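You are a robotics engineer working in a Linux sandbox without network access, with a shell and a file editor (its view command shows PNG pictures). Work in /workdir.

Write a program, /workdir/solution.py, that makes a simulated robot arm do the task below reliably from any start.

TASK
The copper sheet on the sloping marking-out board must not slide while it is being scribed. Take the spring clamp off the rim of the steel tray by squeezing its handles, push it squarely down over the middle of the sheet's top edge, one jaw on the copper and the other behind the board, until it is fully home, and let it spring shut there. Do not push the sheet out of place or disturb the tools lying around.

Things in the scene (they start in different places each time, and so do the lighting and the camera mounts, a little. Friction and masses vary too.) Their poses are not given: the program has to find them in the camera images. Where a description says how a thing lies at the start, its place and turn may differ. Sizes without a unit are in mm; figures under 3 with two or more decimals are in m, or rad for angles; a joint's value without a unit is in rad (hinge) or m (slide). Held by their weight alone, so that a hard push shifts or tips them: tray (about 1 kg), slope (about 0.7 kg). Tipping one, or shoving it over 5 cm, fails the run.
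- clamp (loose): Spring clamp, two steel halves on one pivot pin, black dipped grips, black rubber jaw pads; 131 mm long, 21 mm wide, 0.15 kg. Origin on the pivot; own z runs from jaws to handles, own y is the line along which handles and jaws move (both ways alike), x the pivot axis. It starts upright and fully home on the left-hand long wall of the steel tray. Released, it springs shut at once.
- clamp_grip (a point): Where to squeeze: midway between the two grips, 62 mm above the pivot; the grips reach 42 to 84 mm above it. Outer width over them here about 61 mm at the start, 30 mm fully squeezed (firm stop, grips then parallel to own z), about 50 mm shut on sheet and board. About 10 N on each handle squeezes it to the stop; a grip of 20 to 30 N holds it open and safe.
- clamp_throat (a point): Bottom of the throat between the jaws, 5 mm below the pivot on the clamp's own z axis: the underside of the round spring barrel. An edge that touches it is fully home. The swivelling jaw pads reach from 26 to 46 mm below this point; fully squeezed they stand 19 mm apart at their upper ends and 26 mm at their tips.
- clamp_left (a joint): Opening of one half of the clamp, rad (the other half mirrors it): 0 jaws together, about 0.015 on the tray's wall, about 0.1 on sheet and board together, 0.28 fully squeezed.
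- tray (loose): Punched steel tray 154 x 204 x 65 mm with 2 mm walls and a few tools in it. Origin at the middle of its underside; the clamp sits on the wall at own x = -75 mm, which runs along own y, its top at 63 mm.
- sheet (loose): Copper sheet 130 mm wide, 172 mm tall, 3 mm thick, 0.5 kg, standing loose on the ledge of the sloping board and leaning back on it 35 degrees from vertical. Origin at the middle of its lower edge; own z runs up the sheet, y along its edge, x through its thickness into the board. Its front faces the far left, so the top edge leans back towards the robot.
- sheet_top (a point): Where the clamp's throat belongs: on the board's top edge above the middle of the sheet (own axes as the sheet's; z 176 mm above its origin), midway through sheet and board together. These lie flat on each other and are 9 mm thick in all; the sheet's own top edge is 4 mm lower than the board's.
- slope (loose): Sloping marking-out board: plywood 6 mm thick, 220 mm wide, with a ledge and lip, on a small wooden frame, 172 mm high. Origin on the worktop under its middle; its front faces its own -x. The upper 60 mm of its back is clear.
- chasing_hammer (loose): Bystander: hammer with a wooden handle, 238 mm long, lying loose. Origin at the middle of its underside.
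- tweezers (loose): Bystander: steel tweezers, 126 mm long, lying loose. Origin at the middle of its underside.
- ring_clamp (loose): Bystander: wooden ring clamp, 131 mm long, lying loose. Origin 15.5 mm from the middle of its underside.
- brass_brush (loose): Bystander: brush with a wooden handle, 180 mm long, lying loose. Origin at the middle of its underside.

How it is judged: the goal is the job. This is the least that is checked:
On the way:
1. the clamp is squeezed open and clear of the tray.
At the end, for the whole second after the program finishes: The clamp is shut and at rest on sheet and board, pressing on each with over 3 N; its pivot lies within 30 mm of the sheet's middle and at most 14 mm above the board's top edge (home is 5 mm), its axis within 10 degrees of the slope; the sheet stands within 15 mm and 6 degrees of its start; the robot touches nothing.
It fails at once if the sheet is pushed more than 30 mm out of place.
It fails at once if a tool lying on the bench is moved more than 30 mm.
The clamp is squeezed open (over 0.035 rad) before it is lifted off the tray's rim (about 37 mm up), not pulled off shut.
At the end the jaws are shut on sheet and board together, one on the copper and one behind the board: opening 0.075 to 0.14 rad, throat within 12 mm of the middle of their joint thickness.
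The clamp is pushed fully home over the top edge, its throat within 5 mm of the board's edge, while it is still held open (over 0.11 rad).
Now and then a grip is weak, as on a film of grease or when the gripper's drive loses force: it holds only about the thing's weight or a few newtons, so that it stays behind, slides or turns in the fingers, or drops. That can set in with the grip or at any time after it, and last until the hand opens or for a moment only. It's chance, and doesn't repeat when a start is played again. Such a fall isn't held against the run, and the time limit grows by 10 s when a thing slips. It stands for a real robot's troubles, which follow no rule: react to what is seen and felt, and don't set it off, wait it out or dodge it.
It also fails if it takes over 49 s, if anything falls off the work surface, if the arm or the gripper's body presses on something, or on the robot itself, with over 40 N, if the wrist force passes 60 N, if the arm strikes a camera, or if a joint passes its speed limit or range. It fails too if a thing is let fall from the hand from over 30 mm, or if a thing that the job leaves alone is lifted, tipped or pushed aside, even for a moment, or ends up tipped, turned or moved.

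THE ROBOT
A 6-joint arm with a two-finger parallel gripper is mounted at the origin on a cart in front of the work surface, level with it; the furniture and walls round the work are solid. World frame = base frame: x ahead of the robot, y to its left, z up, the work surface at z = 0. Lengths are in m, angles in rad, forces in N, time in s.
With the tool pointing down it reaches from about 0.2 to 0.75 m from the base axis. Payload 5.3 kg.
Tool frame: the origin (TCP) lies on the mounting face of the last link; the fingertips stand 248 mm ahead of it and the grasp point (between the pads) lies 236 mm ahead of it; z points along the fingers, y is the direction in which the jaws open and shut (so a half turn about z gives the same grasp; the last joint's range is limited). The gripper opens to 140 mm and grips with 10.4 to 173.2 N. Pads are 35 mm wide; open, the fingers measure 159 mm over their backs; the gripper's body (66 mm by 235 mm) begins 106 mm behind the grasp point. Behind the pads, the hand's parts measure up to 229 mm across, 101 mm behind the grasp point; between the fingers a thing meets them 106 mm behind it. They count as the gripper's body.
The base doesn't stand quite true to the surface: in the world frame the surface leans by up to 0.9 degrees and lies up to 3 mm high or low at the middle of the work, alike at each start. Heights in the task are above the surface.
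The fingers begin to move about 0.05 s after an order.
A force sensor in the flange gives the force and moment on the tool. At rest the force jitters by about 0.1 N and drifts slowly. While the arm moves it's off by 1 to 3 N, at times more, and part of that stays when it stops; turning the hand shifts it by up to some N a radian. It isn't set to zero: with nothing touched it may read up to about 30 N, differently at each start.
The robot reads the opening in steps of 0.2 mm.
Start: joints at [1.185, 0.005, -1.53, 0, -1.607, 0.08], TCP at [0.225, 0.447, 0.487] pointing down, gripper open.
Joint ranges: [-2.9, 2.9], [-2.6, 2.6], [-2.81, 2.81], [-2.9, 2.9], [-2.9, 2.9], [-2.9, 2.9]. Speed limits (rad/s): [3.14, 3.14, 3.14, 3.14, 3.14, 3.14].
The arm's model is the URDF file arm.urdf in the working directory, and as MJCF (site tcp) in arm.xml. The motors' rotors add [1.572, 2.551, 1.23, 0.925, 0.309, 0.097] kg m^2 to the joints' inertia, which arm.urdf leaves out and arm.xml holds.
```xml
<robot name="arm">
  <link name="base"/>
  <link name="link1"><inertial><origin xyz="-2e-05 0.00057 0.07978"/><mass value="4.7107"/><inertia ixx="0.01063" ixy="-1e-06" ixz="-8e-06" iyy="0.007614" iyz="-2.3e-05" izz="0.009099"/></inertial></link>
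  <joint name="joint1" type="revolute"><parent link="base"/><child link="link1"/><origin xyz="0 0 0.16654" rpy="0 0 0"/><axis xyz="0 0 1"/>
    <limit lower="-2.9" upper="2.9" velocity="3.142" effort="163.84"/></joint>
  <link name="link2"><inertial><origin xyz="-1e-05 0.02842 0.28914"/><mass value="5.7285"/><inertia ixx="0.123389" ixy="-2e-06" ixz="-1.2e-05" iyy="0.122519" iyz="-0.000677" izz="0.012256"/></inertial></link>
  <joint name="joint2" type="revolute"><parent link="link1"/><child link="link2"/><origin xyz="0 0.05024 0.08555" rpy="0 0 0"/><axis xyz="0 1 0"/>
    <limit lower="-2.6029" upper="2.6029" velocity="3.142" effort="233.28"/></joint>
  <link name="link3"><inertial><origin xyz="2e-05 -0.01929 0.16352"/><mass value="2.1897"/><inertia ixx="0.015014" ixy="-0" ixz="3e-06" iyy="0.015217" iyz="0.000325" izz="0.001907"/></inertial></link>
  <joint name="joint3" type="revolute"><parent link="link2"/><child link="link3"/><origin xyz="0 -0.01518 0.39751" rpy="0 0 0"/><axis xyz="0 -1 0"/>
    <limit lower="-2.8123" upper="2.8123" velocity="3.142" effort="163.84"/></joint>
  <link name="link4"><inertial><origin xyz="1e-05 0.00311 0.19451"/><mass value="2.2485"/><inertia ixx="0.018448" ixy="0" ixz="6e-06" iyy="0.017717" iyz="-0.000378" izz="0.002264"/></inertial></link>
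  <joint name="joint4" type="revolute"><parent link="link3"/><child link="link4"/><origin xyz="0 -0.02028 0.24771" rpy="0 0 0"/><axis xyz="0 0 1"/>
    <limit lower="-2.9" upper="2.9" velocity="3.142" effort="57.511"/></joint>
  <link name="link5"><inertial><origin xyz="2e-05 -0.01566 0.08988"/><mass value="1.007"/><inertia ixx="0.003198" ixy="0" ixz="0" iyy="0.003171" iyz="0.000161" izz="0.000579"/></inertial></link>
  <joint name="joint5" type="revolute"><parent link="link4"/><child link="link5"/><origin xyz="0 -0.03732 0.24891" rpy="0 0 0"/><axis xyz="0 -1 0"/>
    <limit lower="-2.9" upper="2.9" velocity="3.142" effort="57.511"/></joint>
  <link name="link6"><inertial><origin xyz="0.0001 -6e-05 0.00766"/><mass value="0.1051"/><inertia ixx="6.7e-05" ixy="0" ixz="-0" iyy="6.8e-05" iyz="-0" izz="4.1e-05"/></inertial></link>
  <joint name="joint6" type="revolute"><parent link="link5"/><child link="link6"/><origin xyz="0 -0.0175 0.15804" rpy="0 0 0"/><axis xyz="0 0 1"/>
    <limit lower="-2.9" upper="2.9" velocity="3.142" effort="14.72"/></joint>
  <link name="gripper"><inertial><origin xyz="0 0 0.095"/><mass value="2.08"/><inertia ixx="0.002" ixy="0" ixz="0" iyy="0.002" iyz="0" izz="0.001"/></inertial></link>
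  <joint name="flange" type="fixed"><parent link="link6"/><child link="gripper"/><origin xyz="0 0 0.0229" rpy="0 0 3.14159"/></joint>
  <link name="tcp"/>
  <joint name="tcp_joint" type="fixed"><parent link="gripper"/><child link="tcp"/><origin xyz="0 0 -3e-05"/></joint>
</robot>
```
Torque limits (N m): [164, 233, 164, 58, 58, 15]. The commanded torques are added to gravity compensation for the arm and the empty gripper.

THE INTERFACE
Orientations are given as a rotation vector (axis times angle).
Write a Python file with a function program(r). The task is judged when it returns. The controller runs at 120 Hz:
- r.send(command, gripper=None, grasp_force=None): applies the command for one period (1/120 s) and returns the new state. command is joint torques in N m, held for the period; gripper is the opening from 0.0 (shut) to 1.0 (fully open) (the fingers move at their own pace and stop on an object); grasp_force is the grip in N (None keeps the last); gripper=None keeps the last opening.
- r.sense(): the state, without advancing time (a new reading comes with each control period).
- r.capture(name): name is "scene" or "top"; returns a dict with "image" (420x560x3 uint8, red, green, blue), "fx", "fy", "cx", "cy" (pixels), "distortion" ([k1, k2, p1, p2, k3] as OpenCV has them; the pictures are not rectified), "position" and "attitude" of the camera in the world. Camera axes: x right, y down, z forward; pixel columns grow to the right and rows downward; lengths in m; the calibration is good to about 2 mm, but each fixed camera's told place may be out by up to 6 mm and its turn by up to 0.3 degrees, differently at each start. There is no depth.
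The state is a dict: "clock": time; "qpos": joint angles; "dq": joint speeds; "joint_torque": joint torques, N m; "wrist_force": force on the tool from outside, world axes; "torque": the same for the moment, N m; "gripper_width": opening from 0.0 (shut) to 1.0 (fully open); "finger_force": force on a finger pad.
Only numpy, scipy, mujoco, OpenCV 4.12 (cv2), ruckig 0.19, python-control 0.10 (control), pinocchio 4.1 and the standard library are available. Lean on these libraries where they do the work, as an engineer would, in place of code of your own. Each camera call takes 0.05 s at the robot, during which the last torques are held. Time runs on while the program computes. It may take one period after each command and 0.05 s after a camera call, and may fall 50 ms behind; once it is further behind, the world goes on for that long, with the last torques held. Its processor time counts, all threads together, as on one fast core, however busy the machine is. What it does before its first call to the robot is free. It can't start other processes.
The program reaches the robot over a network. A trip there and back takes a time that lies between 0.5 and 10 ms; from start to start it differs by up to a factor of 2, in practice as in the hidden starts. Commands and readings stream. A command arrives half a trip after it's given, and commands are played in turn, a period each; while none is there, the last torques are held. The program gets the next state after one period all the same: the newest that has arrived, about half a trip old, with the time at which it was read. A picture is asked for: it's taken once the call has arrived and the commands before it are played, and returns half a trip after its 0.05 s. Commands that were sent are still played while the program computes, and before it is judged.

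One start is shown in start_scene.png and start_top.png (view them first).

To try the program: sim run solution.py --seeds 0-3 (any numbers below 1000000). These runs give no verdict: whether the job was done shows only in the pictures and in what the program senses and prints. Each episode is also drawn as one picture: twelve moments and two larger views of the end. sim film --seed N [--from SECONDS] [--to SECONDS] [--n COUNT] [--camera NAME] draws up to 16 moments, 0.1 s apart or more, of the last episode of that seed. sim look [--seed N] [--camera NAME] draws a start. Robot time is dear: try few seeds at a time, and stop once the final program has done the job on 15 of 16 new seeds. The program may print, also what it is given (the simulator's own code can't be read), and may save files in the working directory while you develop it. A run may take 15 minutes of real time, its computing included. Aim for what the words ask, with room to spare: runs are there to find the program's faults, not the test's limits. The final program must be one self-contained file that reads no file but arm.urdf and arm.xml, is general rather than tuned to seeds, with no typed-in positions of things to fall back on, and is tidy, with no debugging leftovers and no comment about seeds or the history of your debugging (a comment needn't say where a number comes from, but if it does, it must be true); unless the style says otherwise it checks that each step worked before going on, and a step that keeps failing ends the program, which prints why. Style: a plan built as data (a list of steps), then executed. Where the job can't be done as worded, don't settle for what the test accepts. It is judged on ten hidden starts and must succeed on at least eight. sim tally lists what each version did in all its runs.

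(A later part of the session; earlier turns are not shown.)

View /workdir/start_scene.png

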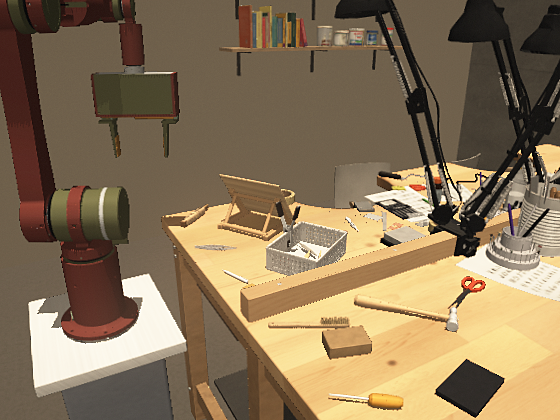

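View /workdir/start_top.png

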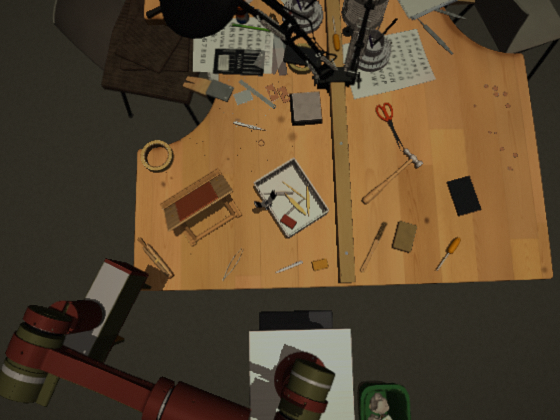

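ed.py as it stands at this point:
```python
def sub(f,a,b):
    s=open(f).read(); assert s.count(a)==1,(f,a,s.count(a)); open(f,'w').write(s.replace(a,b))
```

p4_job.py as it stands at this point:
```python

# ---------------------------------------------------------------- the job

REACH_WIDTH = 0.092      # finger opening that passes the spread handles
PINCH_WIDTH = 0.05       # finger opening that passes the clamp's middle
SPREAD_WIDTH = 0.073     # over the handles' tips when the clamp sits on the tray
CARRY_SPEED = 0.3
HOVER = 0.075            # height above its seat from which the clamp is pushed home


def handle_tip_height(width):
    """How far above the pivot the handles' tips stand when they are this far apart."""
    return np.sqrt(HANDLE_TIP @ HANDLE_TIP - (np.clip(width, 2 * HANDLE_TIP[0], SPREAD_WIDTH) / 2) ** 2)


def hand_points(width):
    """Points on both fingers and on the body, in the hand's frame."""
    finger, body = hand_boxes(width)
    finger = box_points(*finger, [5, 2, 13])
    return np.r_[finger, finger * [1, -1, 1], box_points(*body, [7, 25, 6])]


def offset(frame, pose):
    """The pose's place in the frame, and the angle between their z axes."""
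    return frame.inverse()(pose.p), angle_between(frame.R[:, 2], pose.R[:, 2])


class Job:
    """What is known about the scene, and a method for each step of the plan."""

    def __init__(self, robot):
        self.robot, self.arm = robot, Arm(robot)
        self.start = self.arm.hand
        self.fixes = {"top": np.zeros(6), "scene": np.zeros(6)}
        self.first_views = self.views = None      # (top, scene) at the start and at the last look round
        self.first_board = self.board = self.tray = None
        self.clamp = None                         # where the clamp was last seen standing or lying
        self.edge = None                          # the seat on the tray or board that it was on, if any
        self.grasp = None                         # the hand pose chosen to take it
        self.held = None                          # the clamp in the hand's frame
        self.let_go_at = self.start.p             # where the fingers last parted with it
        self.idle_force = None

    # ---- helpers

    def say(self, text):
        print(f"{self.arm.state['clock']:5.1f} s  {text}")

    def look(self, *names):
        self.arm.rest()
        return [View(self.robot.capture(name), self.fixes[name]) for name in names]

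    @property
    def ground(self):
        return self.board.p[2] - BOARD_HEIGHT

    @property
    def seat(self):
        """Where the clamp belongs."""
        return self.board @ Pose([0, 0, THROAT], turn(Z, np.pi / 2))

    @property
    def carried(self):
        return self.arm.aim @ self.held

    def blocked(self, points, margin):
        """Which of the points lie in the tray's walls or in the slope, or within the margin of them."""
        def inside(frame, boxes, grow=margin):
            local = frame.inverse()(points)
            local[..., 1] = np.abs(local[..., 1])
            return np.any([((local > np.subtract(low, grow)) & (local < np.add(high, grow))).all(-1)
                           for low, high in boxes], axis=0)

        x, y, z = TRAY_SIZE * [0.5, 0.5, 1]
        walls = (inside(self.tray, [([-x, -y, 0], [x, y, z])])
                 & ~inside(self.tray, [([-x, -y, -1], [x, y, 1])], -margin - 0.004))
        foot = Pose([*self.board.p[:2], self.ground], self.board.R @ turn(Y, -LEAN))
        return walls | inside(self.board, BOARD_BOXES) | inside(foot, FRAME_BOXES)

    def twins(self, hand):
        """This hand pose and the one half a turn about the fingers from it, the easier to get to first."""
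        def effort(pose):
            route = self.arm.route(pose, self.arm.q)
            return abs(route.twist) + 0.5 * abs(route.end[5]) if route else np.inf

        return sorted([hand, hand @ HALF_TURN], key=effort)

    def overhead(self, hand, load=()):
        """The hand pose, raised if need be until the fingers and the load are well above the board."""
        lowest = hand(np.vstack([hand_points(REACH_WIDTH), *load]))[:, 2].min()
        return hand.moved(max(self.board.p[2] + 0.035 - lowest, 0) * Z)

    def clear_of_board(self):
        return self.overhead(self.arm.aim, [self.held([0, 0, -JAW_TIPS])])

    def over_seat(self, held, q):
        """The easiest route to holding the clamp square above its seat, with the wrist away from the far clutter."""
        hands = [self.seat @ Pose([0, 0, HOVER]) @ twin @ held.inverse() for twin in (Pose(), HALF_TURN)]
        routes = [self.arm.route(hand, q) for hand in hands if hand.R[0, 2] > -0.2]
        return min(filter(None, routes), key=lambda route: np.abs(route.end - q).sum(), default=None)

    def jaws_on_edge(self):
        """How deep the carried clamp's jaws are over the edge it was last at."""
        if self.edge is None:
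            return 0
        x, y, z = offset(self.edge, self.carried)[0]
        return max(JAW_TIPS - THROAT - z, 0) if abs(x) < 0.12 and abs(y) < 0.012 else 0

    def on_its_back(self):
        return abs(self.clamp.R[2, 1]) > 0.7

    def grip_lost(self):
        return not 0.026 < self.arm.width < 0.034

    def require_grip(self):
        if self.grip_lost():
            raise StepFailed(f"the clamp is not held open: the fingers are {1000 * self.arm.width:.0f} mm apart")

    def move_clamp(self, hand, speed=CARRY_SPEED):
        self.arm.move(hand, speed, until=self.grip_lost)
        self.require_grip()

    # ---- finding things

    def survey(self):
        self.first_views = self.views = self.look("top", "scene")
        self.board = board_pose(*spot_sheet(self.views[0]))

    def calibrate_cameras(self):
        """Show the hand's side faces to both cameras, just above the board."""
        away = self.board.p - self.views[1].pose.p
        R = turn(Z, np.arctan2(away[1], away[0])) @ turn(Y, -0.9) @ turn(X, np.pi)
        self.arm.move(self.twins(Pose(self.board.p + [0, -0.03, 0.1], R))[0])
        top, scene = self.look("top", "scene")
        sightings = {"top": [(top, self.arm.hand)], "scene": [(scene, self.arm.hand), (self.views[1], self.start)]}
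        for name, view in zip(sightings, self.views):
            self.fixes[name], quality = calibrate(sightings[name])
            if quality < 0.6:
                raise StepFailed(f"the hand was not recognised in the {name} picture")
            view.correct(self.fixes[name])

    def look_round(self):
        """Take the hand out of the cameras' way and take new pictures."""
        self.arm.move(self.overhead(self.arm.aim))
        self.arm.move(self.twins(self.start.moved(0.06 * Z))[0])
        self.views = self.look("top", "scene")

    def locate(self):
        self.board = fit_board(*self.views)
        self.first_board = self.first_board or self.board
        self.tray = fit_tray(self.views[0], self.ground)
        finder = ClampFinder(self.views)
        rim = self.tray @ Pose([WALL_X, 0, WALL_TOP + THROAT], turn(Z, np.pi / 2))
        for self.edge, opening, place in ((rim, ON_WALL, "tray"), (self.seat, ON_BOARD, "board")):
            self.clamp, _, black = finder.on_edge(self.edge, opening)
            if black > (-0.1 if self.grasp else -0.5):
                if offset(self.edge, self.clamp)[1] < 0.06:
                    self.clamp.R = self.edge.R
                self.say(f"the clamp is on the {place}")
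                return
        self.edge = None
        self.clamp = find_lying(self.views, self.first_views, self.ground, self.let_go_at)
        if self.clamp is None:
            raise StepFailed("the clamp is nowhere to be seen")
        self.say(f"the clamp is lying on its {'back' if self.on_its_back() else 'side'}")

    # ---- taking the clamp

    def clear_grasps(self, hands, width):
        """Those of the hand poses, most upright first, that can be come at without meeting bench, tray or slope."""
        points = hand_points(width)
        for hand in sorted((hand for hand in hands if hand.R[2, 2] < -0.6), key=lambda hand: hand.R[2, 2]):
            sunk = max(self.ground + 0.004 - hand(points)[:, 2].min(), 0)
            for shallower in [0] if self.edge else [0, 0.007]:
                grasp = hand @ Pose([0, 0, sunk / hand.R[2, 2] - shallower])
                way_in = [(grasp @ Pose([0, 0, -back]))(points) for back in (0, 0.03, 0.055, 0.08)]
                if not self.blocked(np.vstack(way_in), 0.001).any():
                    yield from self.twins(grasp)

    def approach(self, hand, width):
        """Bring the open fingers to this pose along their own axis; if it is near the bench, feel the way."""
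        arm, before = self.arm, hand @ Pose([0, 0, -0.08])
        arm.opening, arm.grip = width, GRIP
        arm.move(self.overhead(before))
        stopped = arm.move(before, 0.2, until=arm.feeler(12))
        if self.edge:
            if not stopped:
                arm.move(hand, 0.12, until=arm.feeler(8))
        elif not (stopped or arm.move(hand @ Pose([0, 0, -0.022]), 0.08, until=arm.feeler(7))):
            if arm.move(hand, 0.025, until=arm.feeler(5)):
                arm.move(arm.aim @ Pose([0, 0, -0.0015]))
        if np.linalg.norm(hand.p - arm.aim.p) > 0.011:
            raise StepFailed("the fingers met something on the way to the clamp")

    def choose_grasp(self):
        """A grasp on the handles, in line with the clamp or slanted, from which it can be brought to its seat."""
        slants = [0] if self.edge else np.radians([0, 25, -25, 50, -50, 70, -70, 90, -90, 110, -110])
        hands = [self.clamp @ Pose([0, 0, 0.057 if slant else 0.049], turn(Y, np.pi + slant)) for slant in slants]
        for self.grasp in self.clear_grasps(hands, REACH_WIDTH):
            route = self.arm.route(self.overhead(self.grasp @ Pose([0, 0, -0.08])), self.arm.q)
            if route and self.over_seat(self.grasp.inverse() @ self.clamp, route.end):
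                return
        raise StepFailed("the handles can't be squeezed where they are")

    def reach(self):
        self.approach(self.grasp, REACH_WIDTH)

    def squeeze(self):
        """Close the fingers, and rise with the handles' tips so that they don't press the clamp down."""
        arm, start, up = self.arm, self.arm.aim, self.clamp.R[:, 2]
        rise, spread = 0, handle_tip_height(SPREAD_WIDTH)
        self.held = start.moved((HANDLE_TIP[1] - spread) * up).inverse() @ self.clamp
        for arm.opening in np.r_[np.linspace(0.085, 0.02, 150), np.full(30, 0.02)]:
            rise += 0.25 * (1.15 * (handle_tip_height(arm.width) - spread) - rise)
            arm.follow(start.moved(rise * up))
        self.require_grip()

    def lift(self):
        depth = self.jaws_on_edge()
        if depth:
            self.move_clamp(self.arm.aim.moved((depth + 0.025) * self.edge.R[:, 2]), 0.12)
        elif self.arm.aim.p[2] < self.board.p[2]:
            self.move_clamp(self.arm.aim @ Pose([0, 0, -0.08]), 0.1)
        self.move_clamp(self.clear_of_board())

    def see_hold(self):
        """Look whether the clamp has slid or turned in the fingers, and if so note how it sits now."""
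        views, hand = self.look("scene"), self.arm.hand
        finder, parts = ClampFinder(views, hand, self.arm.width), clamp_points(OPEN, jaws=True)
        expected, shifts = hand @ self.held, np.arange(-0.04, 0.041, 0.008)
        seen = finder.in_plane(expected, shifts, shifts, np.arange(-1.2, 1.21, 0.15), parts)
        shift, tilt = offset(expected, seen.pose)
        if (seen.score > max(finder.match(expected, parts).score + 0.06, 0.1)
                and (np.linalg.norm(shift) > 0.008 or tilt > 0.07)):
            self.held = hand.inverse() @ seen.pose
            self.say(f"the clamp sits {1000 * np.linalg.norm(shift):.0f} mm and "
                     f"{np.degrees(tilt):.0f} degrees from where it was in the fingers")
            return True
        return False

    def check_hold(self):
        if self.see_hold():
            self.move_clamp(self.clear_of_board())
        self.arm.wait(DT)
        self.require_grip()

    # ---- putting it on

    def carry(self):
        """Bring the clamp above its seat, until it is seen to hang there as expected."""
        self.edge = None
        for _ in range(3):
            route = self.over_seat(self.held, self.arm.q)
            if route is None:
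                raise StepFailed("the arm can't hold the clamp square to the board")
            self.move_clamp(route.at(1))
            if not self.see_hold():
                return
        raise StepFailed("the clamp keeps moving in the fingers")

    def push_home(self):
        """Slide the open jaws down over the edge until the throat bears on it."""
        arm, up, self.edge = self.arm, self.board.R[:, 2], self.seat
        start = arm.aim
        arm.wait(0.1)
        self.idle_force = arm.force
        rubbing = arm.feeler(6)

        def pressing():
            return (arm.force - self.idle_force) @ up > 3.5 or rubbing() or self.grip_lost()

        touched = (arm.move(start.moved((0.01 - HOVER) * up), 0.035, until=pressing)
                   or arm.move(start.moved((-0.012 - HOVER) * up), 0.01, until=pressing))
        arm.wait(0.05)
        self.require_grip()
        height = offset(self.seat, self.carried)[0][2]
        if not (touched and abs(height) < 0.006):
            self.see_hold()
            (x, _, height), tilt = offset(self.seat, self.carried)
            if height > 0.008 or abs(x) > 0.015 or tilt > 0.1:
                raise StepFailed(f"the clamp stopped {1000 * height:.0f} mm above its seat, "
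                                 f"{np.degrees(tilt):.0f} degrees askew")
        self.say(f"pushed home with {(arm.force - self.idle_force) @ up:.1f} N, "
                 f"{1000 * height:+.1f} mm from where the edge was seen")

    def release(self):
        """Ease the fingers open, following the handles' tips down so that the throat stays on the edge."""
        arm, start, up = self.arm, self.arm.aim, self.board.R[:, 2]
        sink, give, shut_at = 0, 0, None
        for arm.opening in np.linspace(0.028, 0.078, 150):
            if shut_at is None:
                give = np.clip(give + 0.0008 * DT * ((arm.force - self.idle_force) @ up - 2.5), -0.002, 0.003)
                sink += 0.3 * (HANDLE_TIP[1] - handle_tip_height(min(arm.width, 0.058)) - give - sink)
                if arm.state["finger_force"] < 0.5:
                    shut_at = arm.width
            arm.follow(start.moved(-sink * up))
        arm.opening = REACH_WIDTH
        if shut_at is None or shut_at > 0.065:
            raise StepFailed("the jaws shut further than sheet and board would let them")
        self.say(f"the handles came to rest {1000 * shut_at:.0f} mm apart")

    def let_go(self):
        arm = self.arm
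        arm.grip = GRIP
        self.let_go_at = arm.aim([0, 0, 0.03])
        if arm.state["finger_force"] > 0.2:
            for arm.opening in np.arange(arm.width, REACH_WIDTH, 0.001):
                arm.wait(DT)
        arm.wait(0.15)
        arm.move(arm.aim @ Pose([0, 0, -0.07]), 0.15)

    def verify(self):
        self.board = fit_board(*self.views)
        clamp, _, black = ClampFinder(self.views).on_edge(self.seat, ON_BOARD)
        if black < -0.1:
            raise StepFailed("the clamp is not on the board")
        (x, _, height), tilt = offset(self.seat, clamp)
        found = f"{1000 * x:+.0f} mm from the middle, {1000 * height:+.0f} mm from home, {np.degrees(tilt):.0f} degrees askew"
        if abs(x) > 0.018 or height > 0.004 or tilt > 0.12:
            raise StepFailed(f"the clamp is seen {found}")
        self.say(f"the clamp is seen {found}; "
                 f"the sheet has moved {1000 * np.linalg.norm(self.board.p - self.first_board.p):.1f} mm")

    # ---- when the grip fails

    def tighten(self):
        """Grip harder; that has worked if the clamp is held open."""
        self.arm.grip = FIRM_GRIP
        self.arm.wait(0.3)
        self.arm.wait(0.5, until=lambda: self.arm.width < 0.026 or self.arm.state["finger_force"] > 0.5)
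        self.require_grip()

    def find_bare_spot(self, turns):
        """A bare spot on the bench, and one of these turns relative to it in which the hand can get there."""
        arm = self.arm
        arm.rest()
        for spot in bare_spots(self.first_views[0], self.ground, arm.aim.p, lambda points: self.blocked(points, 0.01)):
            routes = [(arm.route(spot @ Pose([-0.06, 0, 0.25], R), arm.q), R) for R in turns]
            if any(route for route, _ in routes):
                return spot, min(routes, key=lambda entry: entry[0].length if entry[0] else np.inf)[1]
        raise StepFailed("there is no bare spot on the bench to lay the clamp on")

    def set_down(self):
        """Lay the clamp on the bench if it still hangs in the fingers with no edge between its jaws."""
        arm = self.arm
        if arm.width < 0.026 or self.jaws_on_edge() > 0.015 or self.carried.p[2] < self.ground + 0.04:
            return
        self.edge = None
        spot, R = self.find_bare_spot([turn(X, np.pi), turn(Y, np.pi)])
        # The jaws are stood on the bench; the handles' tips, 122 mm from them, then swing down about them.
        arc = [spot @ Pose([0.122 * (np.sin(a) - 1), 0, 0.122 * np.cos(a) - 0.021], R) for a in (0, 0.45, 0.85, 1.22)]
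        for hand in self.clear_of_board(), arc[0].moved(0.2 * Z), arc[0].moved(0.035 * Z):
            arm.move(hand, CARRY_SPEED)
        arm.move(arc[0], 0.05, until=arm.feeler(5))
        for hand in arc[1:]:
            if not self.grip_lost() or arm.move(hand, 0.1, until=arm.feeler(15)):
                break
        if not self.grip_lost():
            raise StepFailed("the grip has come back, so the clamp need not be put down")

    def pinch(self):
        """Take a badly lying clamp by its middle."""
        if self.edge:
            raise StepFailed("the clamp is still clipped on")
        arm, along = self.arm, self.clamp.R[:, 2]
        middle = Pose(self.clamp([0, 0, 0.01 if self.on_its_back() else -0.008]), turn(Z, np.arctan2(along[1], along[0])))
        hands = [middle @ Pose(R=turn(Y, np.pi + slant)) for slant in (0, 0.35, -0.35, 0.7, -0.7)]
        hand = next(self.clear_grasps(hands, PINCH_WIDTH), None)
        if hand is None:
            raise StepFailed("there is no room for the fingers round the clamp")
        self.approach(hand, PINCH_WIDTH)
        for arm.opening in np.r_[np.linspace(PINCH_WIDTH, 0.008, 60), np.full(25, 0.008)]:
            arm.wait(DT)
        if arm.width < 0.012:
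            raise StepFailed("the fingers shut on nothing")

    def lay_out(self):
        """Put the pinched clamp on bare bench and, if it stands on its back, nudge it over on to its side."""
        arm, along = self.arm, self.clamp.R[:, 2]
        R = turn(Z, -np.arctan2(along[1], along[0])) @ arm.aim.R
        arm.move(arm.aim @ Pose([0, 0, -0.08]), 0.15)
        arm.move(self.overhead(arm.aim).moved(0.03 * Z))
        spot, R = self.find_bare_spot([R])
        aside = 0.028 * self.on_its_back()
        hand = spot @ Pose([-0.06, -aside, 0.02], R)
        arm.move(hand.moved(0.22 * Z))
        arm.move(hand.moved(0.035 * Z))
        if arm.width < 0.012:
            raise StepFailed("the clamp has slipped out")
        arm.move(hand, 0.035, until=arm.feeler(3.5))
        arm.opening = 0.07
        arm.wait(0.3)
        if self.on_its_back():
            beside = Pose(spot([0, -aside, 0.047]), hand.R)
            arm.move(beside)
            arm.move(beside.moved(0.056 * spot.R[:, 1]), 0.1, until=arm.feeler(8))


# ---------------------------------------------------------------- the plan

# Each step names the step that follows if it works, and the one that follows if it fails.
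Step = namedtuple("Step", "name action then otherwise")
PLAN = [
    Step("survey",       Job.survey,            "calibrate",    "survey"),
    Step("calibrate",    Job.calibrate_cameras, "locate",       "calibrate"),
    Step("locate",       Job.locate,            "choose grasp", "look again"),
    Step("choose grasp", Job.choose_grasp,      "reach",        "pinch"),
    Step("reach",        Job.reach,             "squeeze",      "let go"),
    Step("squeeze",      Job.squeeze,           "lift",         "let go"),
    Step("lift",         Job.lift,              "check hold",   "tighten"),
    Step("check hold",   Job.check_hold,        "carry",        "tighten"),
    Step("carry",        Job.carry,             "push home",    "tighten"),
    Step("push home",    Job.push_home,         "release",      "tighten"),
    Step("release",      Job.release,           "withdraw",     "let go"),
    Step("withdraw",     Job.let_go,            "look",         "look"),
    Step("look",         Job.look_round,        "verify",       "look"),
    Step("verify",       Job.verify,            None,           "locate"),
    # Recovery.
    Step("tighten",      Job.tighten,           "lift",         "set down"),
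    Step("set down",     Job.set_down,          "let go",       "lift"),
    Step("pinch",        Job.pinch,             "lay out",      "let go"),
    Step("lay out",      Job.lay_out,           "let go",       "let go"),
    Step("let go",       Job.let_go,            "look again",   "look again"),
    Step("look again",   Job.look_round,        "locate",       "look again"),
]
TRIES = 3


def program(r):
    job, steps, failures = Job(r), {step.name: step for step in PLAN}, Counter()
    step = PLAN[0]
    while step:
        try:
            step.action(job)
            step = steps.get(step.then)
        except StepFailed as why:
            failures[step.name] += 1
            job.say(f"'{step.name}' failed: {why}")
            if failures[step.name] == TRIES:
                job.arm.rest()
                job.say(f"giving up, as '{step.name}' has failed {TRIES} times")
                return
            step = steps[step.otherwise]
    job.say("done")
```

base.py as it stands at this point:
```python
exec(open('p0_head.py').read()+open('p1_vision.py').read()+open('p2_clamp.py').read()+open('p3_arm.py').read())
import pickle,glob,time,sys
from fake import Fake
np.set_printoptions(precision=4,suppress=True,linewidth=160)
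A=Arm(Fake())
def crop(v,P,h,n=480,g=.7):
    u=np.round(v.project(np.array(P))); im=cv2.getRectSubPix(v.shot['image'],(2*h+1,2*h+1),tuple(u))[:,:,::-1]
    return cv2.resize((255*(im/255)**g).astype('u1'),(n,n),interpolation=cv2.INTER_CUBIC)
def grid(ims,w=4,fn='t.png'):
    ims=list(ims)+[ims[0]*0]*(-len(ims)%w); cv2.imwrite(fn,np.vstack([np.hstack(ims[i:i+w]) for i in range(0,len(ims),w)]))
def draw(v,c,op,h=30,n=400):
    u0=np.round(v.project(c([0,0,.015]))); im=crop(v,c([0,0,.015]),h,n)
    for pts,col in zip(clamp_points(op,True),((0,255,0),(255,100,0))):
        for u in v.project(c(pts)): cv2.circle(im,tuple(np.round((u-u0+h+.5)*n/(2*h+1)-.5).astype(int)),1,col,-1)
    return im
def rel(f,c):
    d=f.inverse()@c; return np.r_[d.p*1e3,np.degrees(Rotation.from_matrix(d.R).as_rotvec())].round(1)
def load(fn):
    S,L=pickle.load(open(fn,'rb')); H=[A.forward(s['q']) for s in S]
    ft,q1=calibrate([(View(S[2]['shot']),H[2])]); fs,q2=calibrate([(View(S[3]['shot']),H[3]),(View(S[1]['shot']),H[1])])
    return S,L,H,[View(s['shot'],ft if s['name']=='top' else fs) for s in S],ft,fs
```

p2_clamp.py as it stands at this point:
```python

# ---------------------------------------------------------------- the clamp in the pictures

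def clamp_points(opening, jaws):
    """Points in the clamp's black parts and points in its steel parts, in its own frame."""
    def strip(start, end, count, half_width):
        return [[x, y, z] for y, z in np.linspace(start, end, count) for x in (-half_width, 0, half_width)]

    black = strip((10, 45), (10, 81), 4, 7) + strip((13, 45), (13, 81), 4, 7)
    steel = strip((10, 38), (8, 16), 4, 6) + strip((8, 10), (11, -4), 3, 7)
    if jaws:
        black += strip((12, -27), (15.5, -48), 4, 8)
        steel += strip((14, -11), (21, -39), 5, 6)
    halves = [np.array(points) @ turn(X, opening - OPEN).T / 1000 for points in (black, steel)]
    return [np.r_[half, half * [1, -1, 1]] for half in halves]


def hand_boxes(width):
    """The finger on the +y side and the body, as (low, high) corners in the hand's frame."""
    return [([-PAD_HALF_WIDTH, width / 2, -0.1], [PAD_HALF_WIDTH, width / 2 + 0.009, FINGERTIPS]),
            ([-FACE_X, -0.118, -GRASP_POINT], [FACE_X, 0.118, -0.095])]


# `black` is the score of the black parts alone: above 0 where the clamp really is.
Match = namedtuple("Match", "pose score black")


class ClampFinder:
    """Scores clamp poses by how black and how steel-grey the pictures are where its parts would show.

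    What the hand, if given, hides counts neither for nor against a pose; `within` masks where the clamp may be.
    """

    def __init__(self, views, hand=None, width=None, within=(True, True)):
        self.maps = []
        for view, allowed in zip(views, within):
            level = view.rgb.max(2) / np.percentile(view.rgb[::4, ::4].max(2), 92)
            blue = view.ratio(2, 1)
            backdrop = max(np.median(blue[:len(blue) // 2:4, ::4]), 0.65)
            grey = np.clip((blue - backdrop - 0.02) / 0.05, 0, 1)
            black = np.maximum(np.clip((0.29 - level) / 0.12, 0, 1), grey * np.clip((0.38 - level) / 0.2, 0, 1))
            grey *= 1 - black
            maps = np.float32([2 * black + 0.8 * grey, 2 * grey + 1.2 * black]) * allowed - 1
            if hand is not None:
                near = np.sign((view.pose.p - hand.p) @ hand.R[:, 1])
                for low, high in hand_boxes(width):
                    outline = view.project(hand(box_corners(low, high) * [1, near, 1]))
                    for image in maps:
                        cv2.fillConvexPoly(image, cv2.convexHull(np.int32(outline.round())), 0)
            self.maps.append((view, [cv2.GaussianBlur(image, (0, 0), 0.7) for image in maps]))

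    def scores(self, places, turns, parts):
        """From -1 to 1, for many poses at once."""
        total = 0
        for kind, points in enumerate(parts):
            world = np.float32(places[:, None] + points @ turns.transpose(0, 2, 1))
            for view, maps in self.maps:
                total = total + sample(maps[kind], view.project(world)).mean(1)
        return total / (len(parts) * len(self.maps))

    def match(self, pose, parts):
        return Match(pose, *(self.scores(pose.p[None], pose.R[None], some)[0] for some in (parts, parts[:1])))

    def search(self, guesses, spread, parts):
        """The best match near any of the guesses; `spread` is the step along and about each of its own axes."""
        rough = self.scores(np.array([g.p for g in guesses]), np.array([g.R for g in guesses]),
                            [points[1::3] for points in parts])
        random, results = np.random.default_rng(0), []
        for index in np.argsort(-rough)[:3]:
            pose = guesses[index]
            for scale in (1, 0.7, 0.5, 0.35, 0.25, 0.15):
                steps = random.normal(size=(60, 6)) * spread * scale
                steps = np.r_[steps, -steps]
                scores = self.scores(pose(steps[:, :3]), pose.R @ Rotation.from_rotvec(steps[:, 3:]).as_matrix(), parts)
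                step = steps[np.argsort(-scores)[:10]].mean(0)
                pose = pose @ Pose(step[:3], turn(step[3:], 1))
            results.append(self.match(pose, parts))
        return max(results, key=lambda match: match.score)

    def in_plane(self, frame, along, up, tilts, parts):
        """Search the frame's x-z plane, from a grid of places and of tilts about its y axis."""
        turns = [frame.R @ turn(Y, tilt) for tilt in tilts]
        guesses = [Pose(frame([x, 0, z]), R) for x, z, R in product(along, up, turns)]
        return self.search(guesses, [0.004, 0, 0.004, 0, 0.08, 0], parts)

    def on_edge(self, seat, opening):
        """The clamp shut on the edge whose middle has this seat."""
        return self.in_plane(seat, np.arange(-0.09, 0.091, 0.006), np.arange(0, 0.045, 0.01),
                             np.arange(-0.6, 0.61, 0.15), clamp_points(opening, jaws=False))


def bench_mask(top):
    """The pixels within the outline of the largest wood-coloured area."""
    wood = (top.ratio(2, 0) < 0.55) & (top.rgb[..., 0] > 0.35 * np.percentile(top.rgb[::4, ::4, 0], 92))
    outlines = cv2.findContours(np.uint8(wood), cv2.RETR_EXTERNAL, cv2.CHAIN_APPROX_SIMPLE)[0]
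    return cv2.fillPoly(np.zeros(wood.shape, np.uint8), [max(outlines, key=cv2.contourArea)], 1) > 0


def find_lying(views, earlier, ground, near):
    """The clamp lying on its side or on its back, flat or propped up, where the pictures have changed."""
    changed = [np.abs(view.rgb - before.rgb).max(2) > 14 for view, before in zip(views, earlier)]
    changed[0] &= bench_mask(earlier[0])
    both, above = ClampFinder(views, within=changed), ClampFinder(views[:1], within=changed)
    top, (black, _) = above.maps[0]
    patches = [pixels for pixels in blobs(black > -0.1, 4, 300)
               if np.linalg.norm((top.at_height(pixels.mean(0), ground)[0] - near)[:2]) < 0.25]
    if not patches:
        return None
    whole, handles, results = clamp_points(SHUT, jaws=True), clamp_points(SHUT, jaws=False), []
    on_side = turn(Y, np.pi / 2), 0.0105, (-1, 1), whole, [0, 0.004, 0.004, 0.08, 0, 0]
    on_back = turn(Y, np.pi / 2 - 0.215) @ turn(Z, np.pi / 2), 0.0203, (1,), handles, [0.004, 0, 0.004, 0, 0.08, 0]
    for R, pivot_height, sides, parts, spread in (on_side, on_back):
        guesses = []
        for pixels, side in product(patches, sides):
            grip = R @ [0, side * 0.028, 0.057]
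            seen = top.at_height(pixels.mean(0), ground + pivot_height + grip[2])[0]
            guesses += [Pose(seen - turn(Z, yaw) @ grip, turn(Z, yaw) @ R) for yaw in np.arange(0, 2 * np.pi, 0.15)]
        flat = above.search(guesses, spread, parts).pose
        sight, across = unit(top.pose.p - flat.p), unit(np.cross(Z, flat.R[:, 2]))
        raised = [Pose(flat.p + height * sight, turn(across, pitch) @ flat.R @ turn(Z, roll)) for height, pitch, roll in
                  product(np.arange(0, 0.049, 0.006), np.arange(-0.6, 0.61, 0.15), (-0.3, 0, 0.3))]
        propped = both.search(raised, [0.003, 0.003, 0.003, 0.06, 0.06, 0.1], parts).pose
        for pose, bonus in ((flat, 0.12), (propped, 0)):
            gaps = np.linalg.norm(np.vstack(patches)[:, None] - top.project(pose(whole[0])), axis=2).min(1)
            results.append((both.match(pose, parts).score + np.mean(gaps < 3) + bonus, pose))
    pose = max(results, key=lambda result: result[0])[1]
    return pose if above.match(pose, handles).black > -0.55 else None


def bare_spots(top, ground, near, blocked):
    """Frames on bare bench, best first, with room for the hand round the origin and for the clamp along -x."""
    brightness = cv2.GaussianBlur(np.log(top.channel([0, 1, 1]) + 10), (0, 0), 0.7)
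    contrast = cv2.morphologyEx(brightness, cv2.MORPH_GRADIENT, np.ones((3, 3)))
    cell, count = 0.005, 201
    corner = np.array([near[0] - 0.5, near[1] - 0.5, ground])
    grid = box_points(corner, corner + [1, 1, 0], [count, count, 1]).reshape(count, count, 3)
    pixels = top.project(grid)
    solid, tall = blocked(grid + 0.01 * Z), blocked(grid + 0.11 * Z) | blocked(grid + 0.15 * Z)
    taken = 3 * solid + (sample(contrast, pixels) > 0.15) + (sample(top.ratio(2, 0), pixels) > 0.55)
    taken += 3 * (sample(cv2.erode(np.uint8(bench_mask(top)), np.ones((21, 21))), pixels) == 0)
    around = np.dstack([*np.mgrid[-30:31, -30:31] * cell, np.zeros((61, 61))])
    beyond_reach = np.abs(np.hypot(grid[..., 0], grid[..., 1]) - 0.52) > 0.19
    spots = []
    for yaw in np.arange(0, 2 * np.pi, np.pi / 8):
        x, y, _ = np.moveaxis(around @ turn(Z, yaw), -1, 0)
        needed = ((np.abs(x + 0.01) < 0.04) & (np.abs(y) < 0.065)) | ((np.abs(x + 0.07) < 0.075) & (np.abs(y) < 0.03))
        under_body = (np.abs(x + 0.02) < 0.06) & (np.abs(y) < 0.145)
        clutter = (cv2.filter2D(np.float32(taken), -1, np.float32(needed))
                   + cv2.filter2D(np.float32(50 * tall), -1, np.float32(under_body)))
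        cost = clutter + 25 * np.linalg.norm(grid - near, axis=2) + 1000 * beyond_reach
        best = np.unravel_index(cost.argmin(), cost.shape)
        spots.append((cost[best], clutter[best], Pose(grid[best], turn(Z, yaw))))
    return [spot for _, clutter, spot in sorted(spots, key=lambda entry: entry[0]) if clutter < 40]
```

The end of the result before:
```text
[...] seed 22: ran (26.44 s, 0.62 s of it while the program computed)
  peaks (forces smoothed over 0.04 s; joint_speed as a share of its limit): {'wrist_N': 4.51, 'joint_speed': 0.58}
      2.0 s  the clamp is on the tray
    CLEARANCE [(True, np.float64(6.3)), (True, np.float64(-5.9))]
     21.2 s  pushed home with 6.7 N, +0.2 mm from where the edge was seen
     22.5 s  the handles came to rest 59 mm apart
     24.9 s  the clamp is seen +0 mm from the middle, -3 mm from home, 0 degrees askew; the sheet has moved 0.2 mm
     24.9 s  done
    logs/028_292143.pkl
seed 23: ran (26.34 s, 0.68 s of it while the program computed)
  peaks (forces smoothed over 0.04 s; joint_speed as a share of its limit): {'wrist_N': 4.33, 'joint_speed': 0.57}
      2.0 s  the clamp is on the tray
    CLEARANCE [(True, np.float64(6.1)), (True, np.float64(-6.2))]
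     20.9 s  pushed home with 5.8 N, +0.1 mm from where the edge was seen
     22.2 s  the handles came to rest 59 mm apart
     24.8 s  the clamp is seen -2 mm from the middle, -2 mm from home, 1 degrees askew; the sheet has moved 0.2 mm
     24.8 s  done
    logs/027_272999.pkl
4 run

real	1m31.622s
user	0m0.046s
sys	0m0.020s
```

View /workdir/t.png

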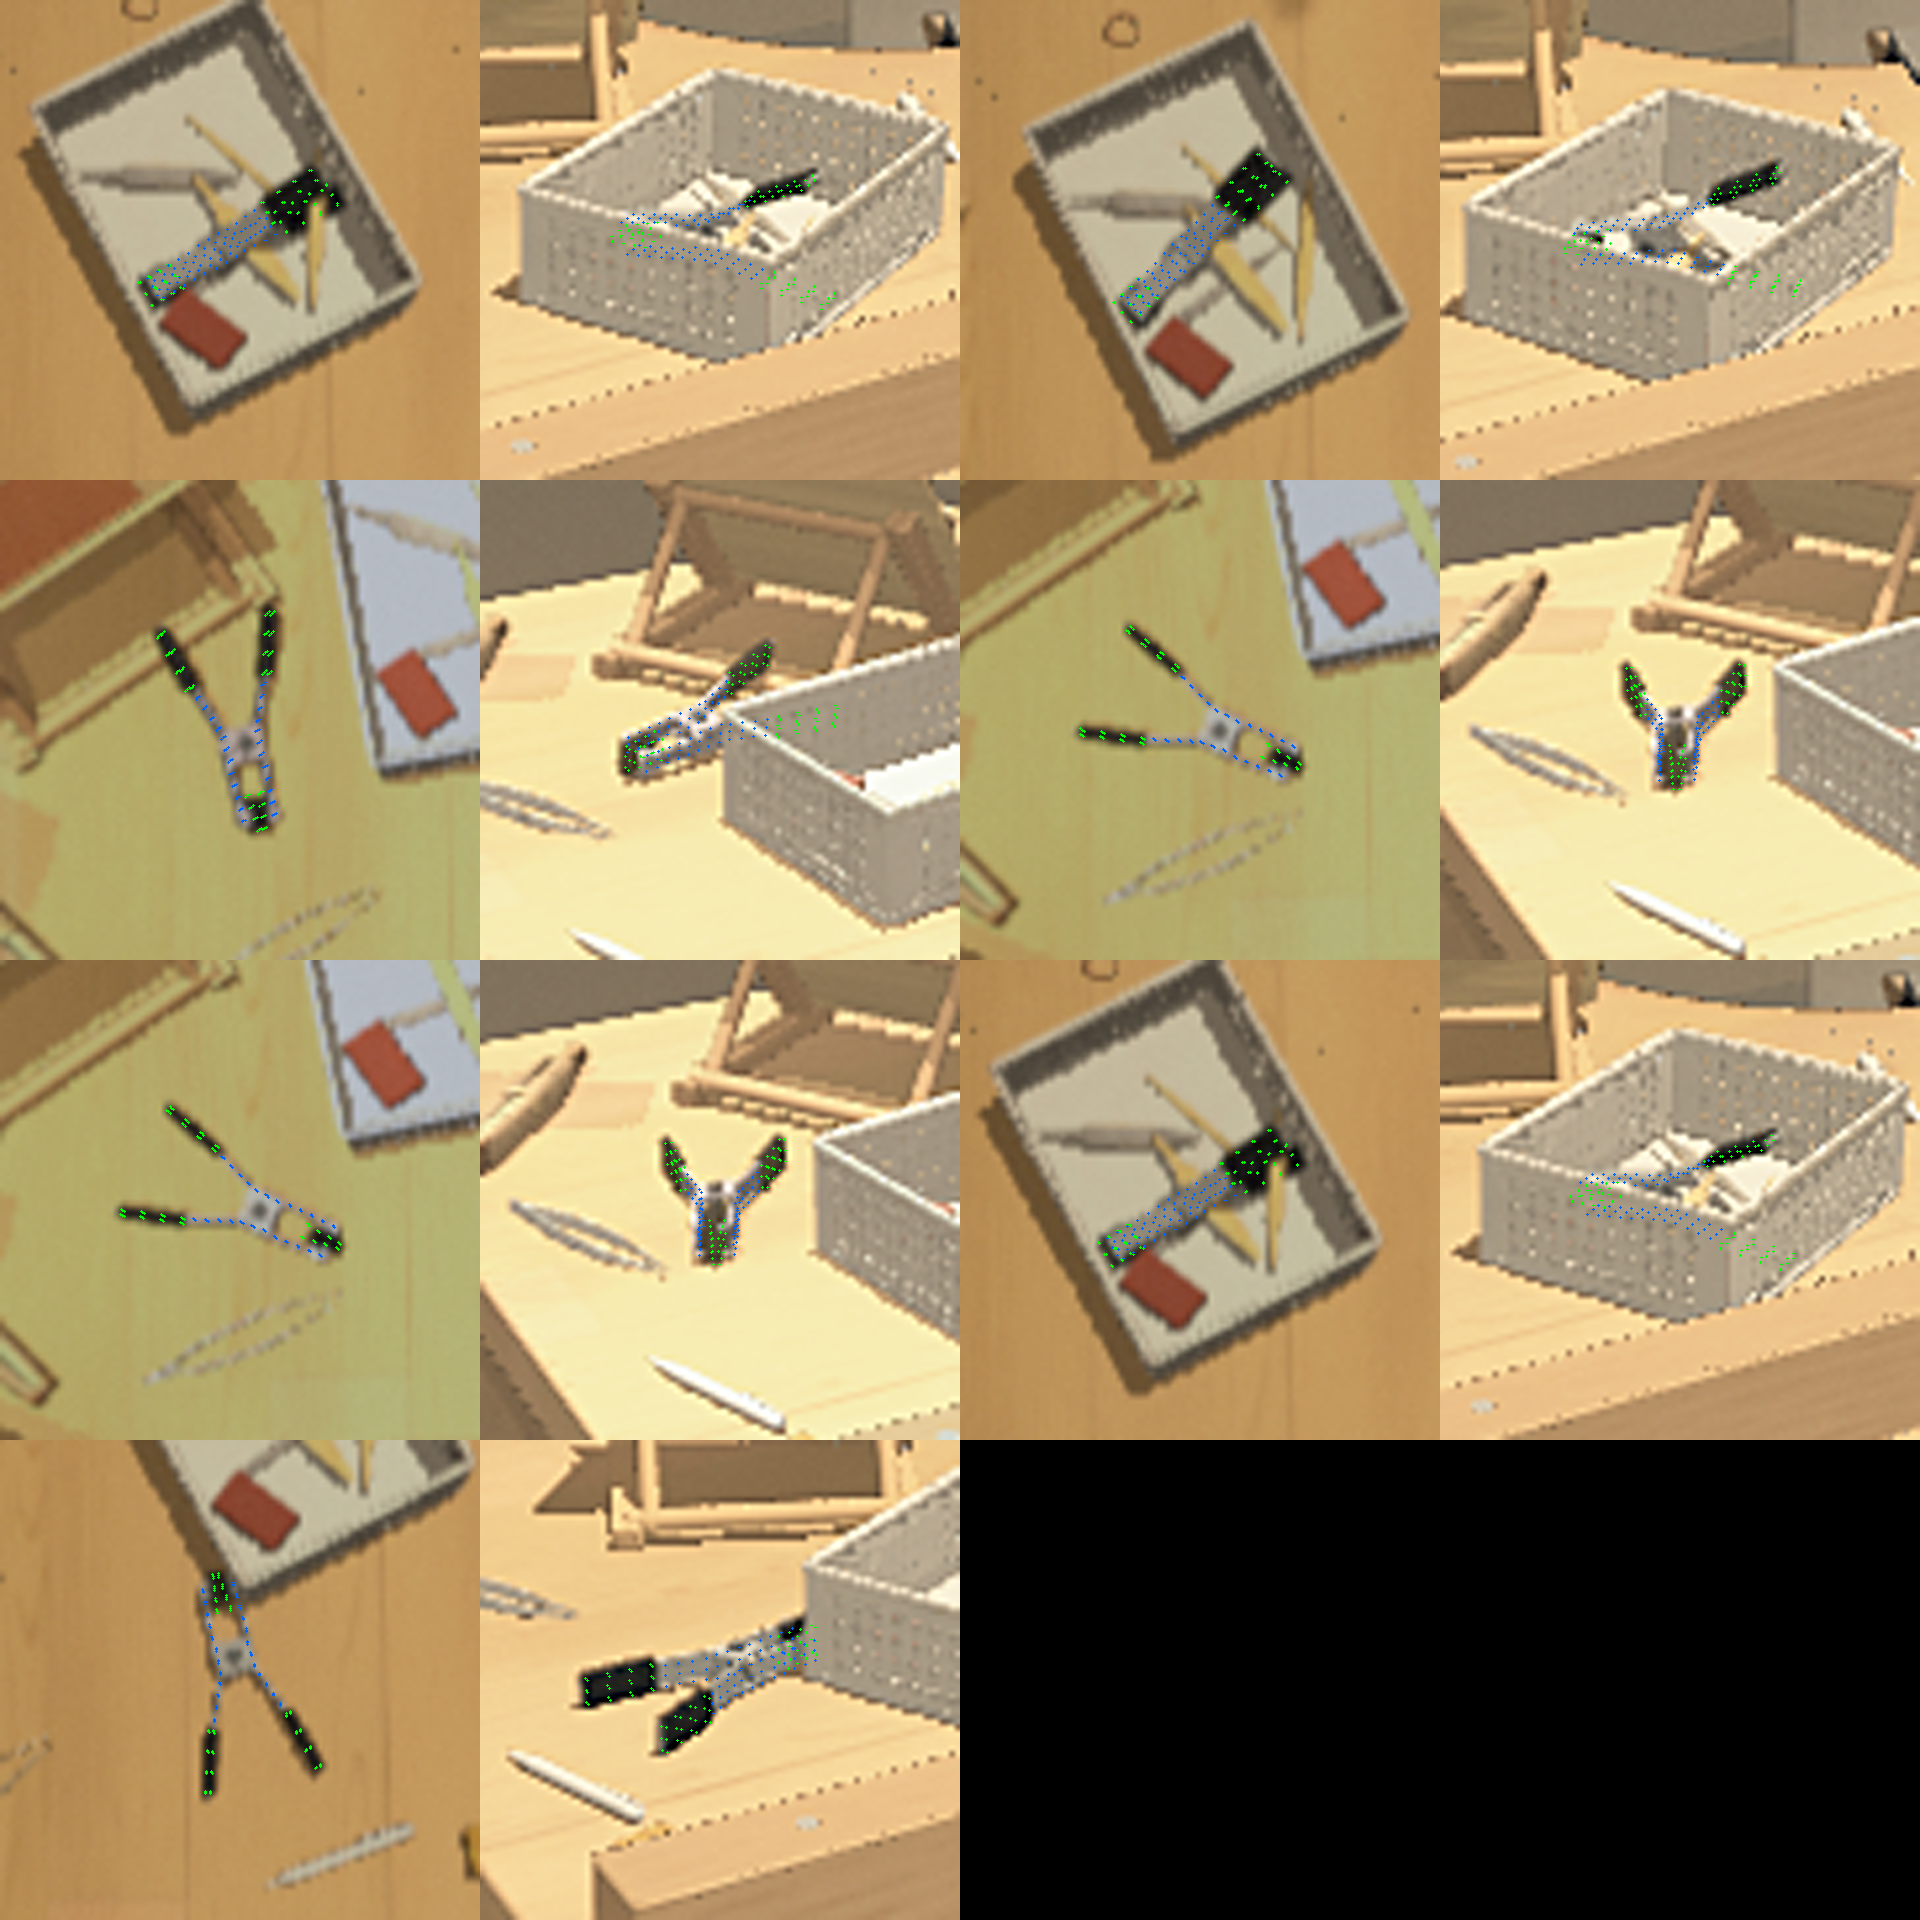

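```bash
cd /workdir; cat > t6.py <<'E'
exec(open('base.py').read()+open('p4_job.py').read())
for f in sorted(glob.glob('logs/*')):
    if not(1<=int(f[5:8])<=12 or int(f[5:8])>24): continue
    S,L,H,V,ft,fs=load(f); j=Job(Fake()); j.say=lambda t:0; j.views=j.first_views=V[:2]; j.locate(); j.arm.q=S[2]['q']
    print(f,j.board.p,np.degrees(np.arctan2(*-j.board.R[1::-1,0])).round(),j.clamp.p,np.degrees(np.arctan2(*j.tray.R[1::-1,1])).round())
    if '025' in f:
        hands=[j.clamp@Pose([0,0,.049],turn(Y,np.pi))]; G=list(j.clear_grasps(hands,REACH_WIDTH)); print(len(G))
        for g in G:
            r=j.arm.route(j.overhead(g@Pose([0,0,-.08])),j.arm.q); print(r and r.end)
            for tw in(Pose(),HALF_TURN):
                h=j.seat@Pose([0,0,HOVER])@tw@(g.inverse()@j.clamp).inverse(); print(h.R[:,2], r and j.arm.inverse(h,np.array([.5,-.5,-2,0,-1,1.5]),30))
        cv2.imwrite('t.png',np.hstack([crop(V[0],j.board.p,70,600),crop(V[1],j.board.p,70,600)]))
E
python t6.py
```

View /workdir/t.png

```text
logs/001_289233.pkl [0.5773 0.285  0.167 ] 68.0 [0.5713 0.119  0.0646] 28.0
logs/002_290985.pkl [0.4976 0.317  0.1679] 53.0 [0.5666 0.1318 0.0636] 16.0
logs/003_275785.pkl [0.5258 0.3129 0.1677] 34.0 [0.5464 0.1559 0.0629] 8.0
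logs/004_291390.pkl [0.5476 0.3256 0.166 ] 33.0 [0.5434 0.1746 0.0638] 9.0
logs/005_290521.pkl [0.4526 0.3324 0.1673] 39.0 [0.5754 0.2069 0.0621] 9.0
logs/006_266101.pkl [0.4821 0.3558 0.1667] 43.0 [0.6152 0.0768 0.0648] 15.0
logs/007_273890.pkl [0.5021 0.3534 0.1667] 45.0 [0.4708 0.1624 0.0642] -8.0
logs/008_264893.pkl [0.4404 0.2737 0.1678] 61.0 [0.5793 0.1165 0.0632] -14.0
logs/009_278748.pkl [0.5316 0.3618 0.1663] 36.0 [0.6263 0.0968 0.0628] 5.0
logs/010_266741.pkl [0.4857 0.3347 0.1666] 31.0 [0.5005 0.198  0.0634] -5.0
logs/011_263676.pkl [0.5354 0.3153 0.1667] 61.0 [0.5159 0.0729 0.0641] 6.0
logs/012_270719.pkl [0.5546 0.2319 0.1666] 37.0 [0.5004 0.0839 0.0645] 1.0
logs/025_288756.pkl [0.5894 0.2643 0.1663] 33.0 [0.6377 0.1171 0.0615] -25.0
0
logs/026_296103.pkl [0.5144 0.2693 0.1675] 51.0 [0.6016 0.0885 0.0639] 10.0
logs/027_272999.pkl [0.5731 0.287  0.1663] 34.0 [0.5116 0.1499 0.0636] 1.0
logs/028_292143.pkl [0.4944 0.2868 0.167 ] 56.0 [0.6644 0.0956 0.0623] -16.0
```

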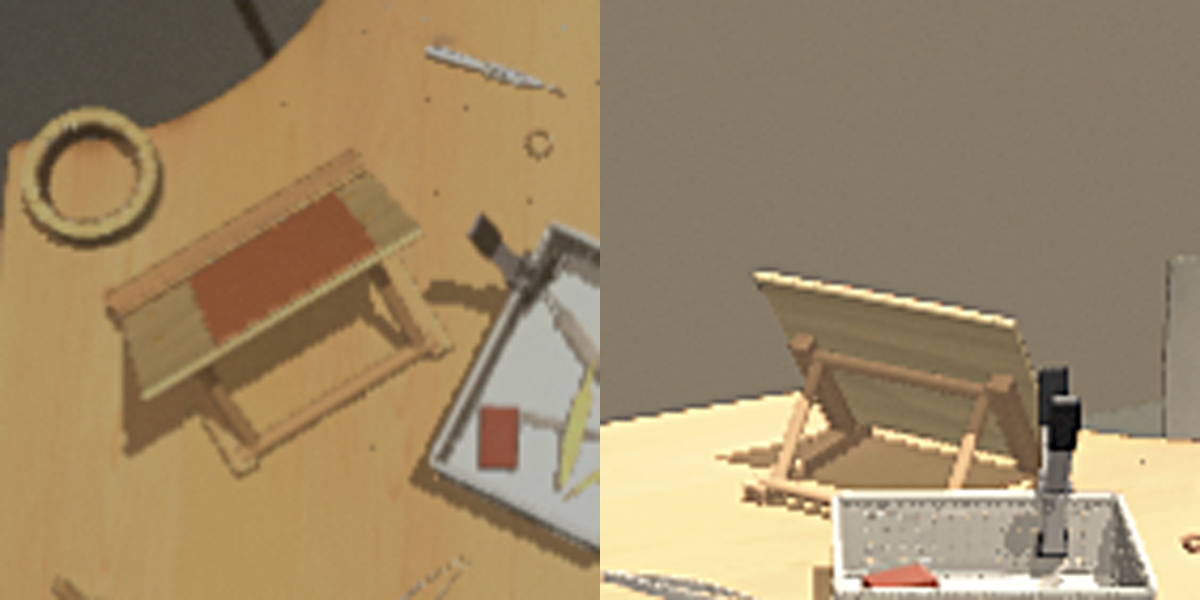

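```bash
cd /workdir; python - <<'E'
from ed import sub
s=open('p4_job.py').read()
a=s.index("    def clear_grasps("); b=s.index("    def approach(")
s=s[:a]+'''    def clear_grasps(self, hands, widths):
        """(hand pose, opening) pairs that keep off bench, tray and slope: the roomiest and most upright first."""
        def awkwardness(hand):
            return hand.R[2, 2] - 0.2 * min(hand.R[0, 2], 0)

        hands = sorted((hand for hand in hands if hand.R[2, 2] < -0.6 and hand.R[0, 2] > -0.5), key=awkwardness)
        shapes = {width: hand_points(width) for width in widths}
        for margin, hand, width in product((0.006, 0.002, -0.002), hands, widths):
            sunk = max(self.ground + 0.004 - hand(shapes[width])[:, 2].min(), 0)
            grasp = hand @ Pose([0, 0, sunk / hand.R[2, 2]])
            if not any(self.blocked((grasp @ Pose([0, 0, -back]))(shapes[width]), margin).any()
                       for back in (0, 0.03, 0.055, 0.08)):
                yield from ((twin, width) for twin in self.twins(grasp))

'''+s[b:]
s=s.replace('''        slants = [0] if self.edge else np.radians([0, 25, -25, 50, -50, 70, -70, 90, -90, 110, -110])
        hands = [self.clamp @ Pose([0, 0, 0.057 if slant else 0.049], turn(Y, np.pi + slant)) for slant in slants]
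        for self.grasp in self.clear_grasps(hands, REACH_WIDTH):
''','''        slants = np.radians(np.arange(-2, 3) * 15 if self.edge else np.arange(-5, 6) * 22.5)
        hands = [self.clamp @ Pose([0, 0, 0.049 + 0.008 * abs(np.sin(slant))], turn(Y, np.pi + slant)) for slant in slants]
        for self.grasp, self.wide in self.clear_grasps(hands, REACH_WIDTHS):
''')
s=s.replace("self.approach(self.grasp, REACH_WIDTH)","self.approach(self.grasp, self.wide)")
s=s.replace("REACH_WIDTH = 0.092      # finger opening that passes the spread handles","REACH_WIDTHS = 0.092, 0.08    # finger openings that pass the spread handles")
s=s.replace("PINCH_WIDTH = 0.05       #","PINCH_WIDTH = 0.05            #").replace("SPREAD_WIDTH = 0.073     #","SPREAD_WIDTH = 0.073          #").replace("HOVER = 0.075            #","HOVER = 0.075                 #")
s=s.replace("hand_points(REACH_WIDTH), *load","hand_points(self.wide), *load")
s=s.replace("np.linspace(0.085, 0.02, 150)","np.linspace(0.08, 0.02, 140)")
s=s.replace("arm.opening = REACH_WIDTH\n","arm.opening = self.wide\n").replace("np.arange(arm.width, REACH_WIDTH, 0.001)","np.arange(arm.width, self.wide, 0.001)")
s=s.replace("        self.grasp = None                         # the hand pose chosen to take it\n","        self.grasp, self.wide = None, STROKE      # the hand pose and finger opening chosen to take it\n")
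s=s.replace('''        hand = next(self.clear_grasps(hands, PINCH_WIDTH), None)
        if hand is None:
            raise StepFailed("there is no room for the fingers round the clamp")
        self.approach(hand, PINCH_WIDTH)
''','''        grasp = next(self.clear_grasps(hands, [PINCH_WIDTH]), None)
        if grasp is None:
            raise StepFailed("there is no room for the fingers round the clamp")
        self.approach(*grasp)
''')
assert 'REACH_WIDTH)' not in s and 'REACH_WIDTH,' not in s
open('p4_job.py','w').write(s)
sub('p2_clamp.py','width / 2 + 0.009','width / 2 + 0.01')
E
cat > mc.py <<'E'
exec(open('base.py').read()+open('p4_job.py').read())
rng=np.random.default_rng(0); C=Counter(); T=[]; Q=[]; n=0
j=Job(Fake()); q0=j.arm.q.copy()
def mv(goal,speed=0,until=None):
    r=j.arm.route(goal,j.arm.q)
    if r is None: raise StepFailed('route')
    j.arm.q=r.end; Q.append(r.end)
j.arm.move=mv
while n<500:
    j.board=board_pose(rng.uniform(.42,.61),rng.uniform(.21,.38),.167,np.radians(180+rng.uniform(25,75)))
    j.tray=Pose([rng.uniform(.49,.66),rng.uniform(-.01,.15),-.004],turn(Z,np.radians(-90+rng.uniform(-32,32))))
    tp=j.tray(box_points([-.077,-.102,.005],[.077,.102,.065],[16,21,4])); tr=j.tray; j.tray=Pose([9,9,0])
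    if j.blocked(tp,.006).any(): continue
    j.tray=tr; j.edge=tr@Pose([WALL_X,0,.068],turn(Z,np.pi/2)); j.clamp=j.edge@Pose([rng.uniform(-.06,.06),0,0])
    if j.blocked(j.clamp(box_points([-.01,-.037,.01],[.01,.037,.08],[3,8,8])),.004).any(): continue
    n+=1; j.arm.q=q0.copy(); st='cal'
    try:
        away=j.board.p-[-.02,-.92,0]; R=turn(Z,np.arctan2(away[1],away[0]))@turn(Y,-.9)@turn(X,np.pi); mv(j.twins(Pose(j.board.p+[0,-.03,.1],R))[0])
        st='grasp'; t=time.time(); j.choose_grasp(); T.append(time.time()-t); key=(round(np.degrees(angle_between(j.grasp.R[:,2],-Z))*np.sign(j.grasp.R[0,2])),j.wide)
        st='reach'; j.reach(); j.held=j.arm.aim.moved(.007*Z).inverse()@j.clamp; mv(j.arm.aim.moved(.07*Z)); mv(j.clear_of_board())
        st='carry'; mv(j.over_seat(j.held,j.arm.q).at(1)); mv(j.arm.aim.moved(-.087*j.board.R[:,2])); mv(j.arm.aim@Pose([0,0,-.07]))
        st='park'; mv(j.overhead(j.arm.aim)); mv(j.twins(j.start.moved(.06*Z))[0]); C[key]+=1
    except (StepFailed,AttributeError) as e: C[st]+=1; print(st,j.board.p,j.clamp.p)
print(C,max(T),np.min(Q,0),np.max(Q,0))
d=pickle.load(open(glob.glob('caps/c0*')[0],'rb')); top,sc=View(d['top']),View(d['scene'])
for z in(.55,.6,.65,.7): p=top.at_height([200,15],z); print(p,sc.project(p))
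E
python mc.py
```

```text
grasp [0.4774 0.2962 0.167 ] [0.5702 0.1678 0.064 ]
reach [0.4498 0.2595 0.167 ] [0.5687 0.1537 0.064 ]
carry [0.4375 0.2394 0.167 ] [0.5448 0.1364 0.064 ]
Counter({(0, 0.092): 475, (0, 0.08): 12, (30, 0.08): 3, (15, 0.092): 2, (15, 0.08): 2, (-30, 0.08): 1, (30, 0.092): 1, (-15, 0.08): 1, 'grasp': 1, 'reach': 1, 'carry': 1}) 0.15145659446716309 [-0.3154 -0.8873 -2.4227 -0.8328 -2.7219 -2.812 ] [ 1.3518  1.7412  0.7866  0.9137 -0.7249  2.6683]
[[0.8594 0.2511 0.55  ]] [[349.7588  34.7394]]
[[0.8265 0.241  0.6   ]] [[343.0842  17.5901]]
[[0.7936 0.231  0.65  ]] [[335.9885  -0.5199]]
[[0.7607 0.2209 0.7   ]] [[328.4386 -19.6498]]
```

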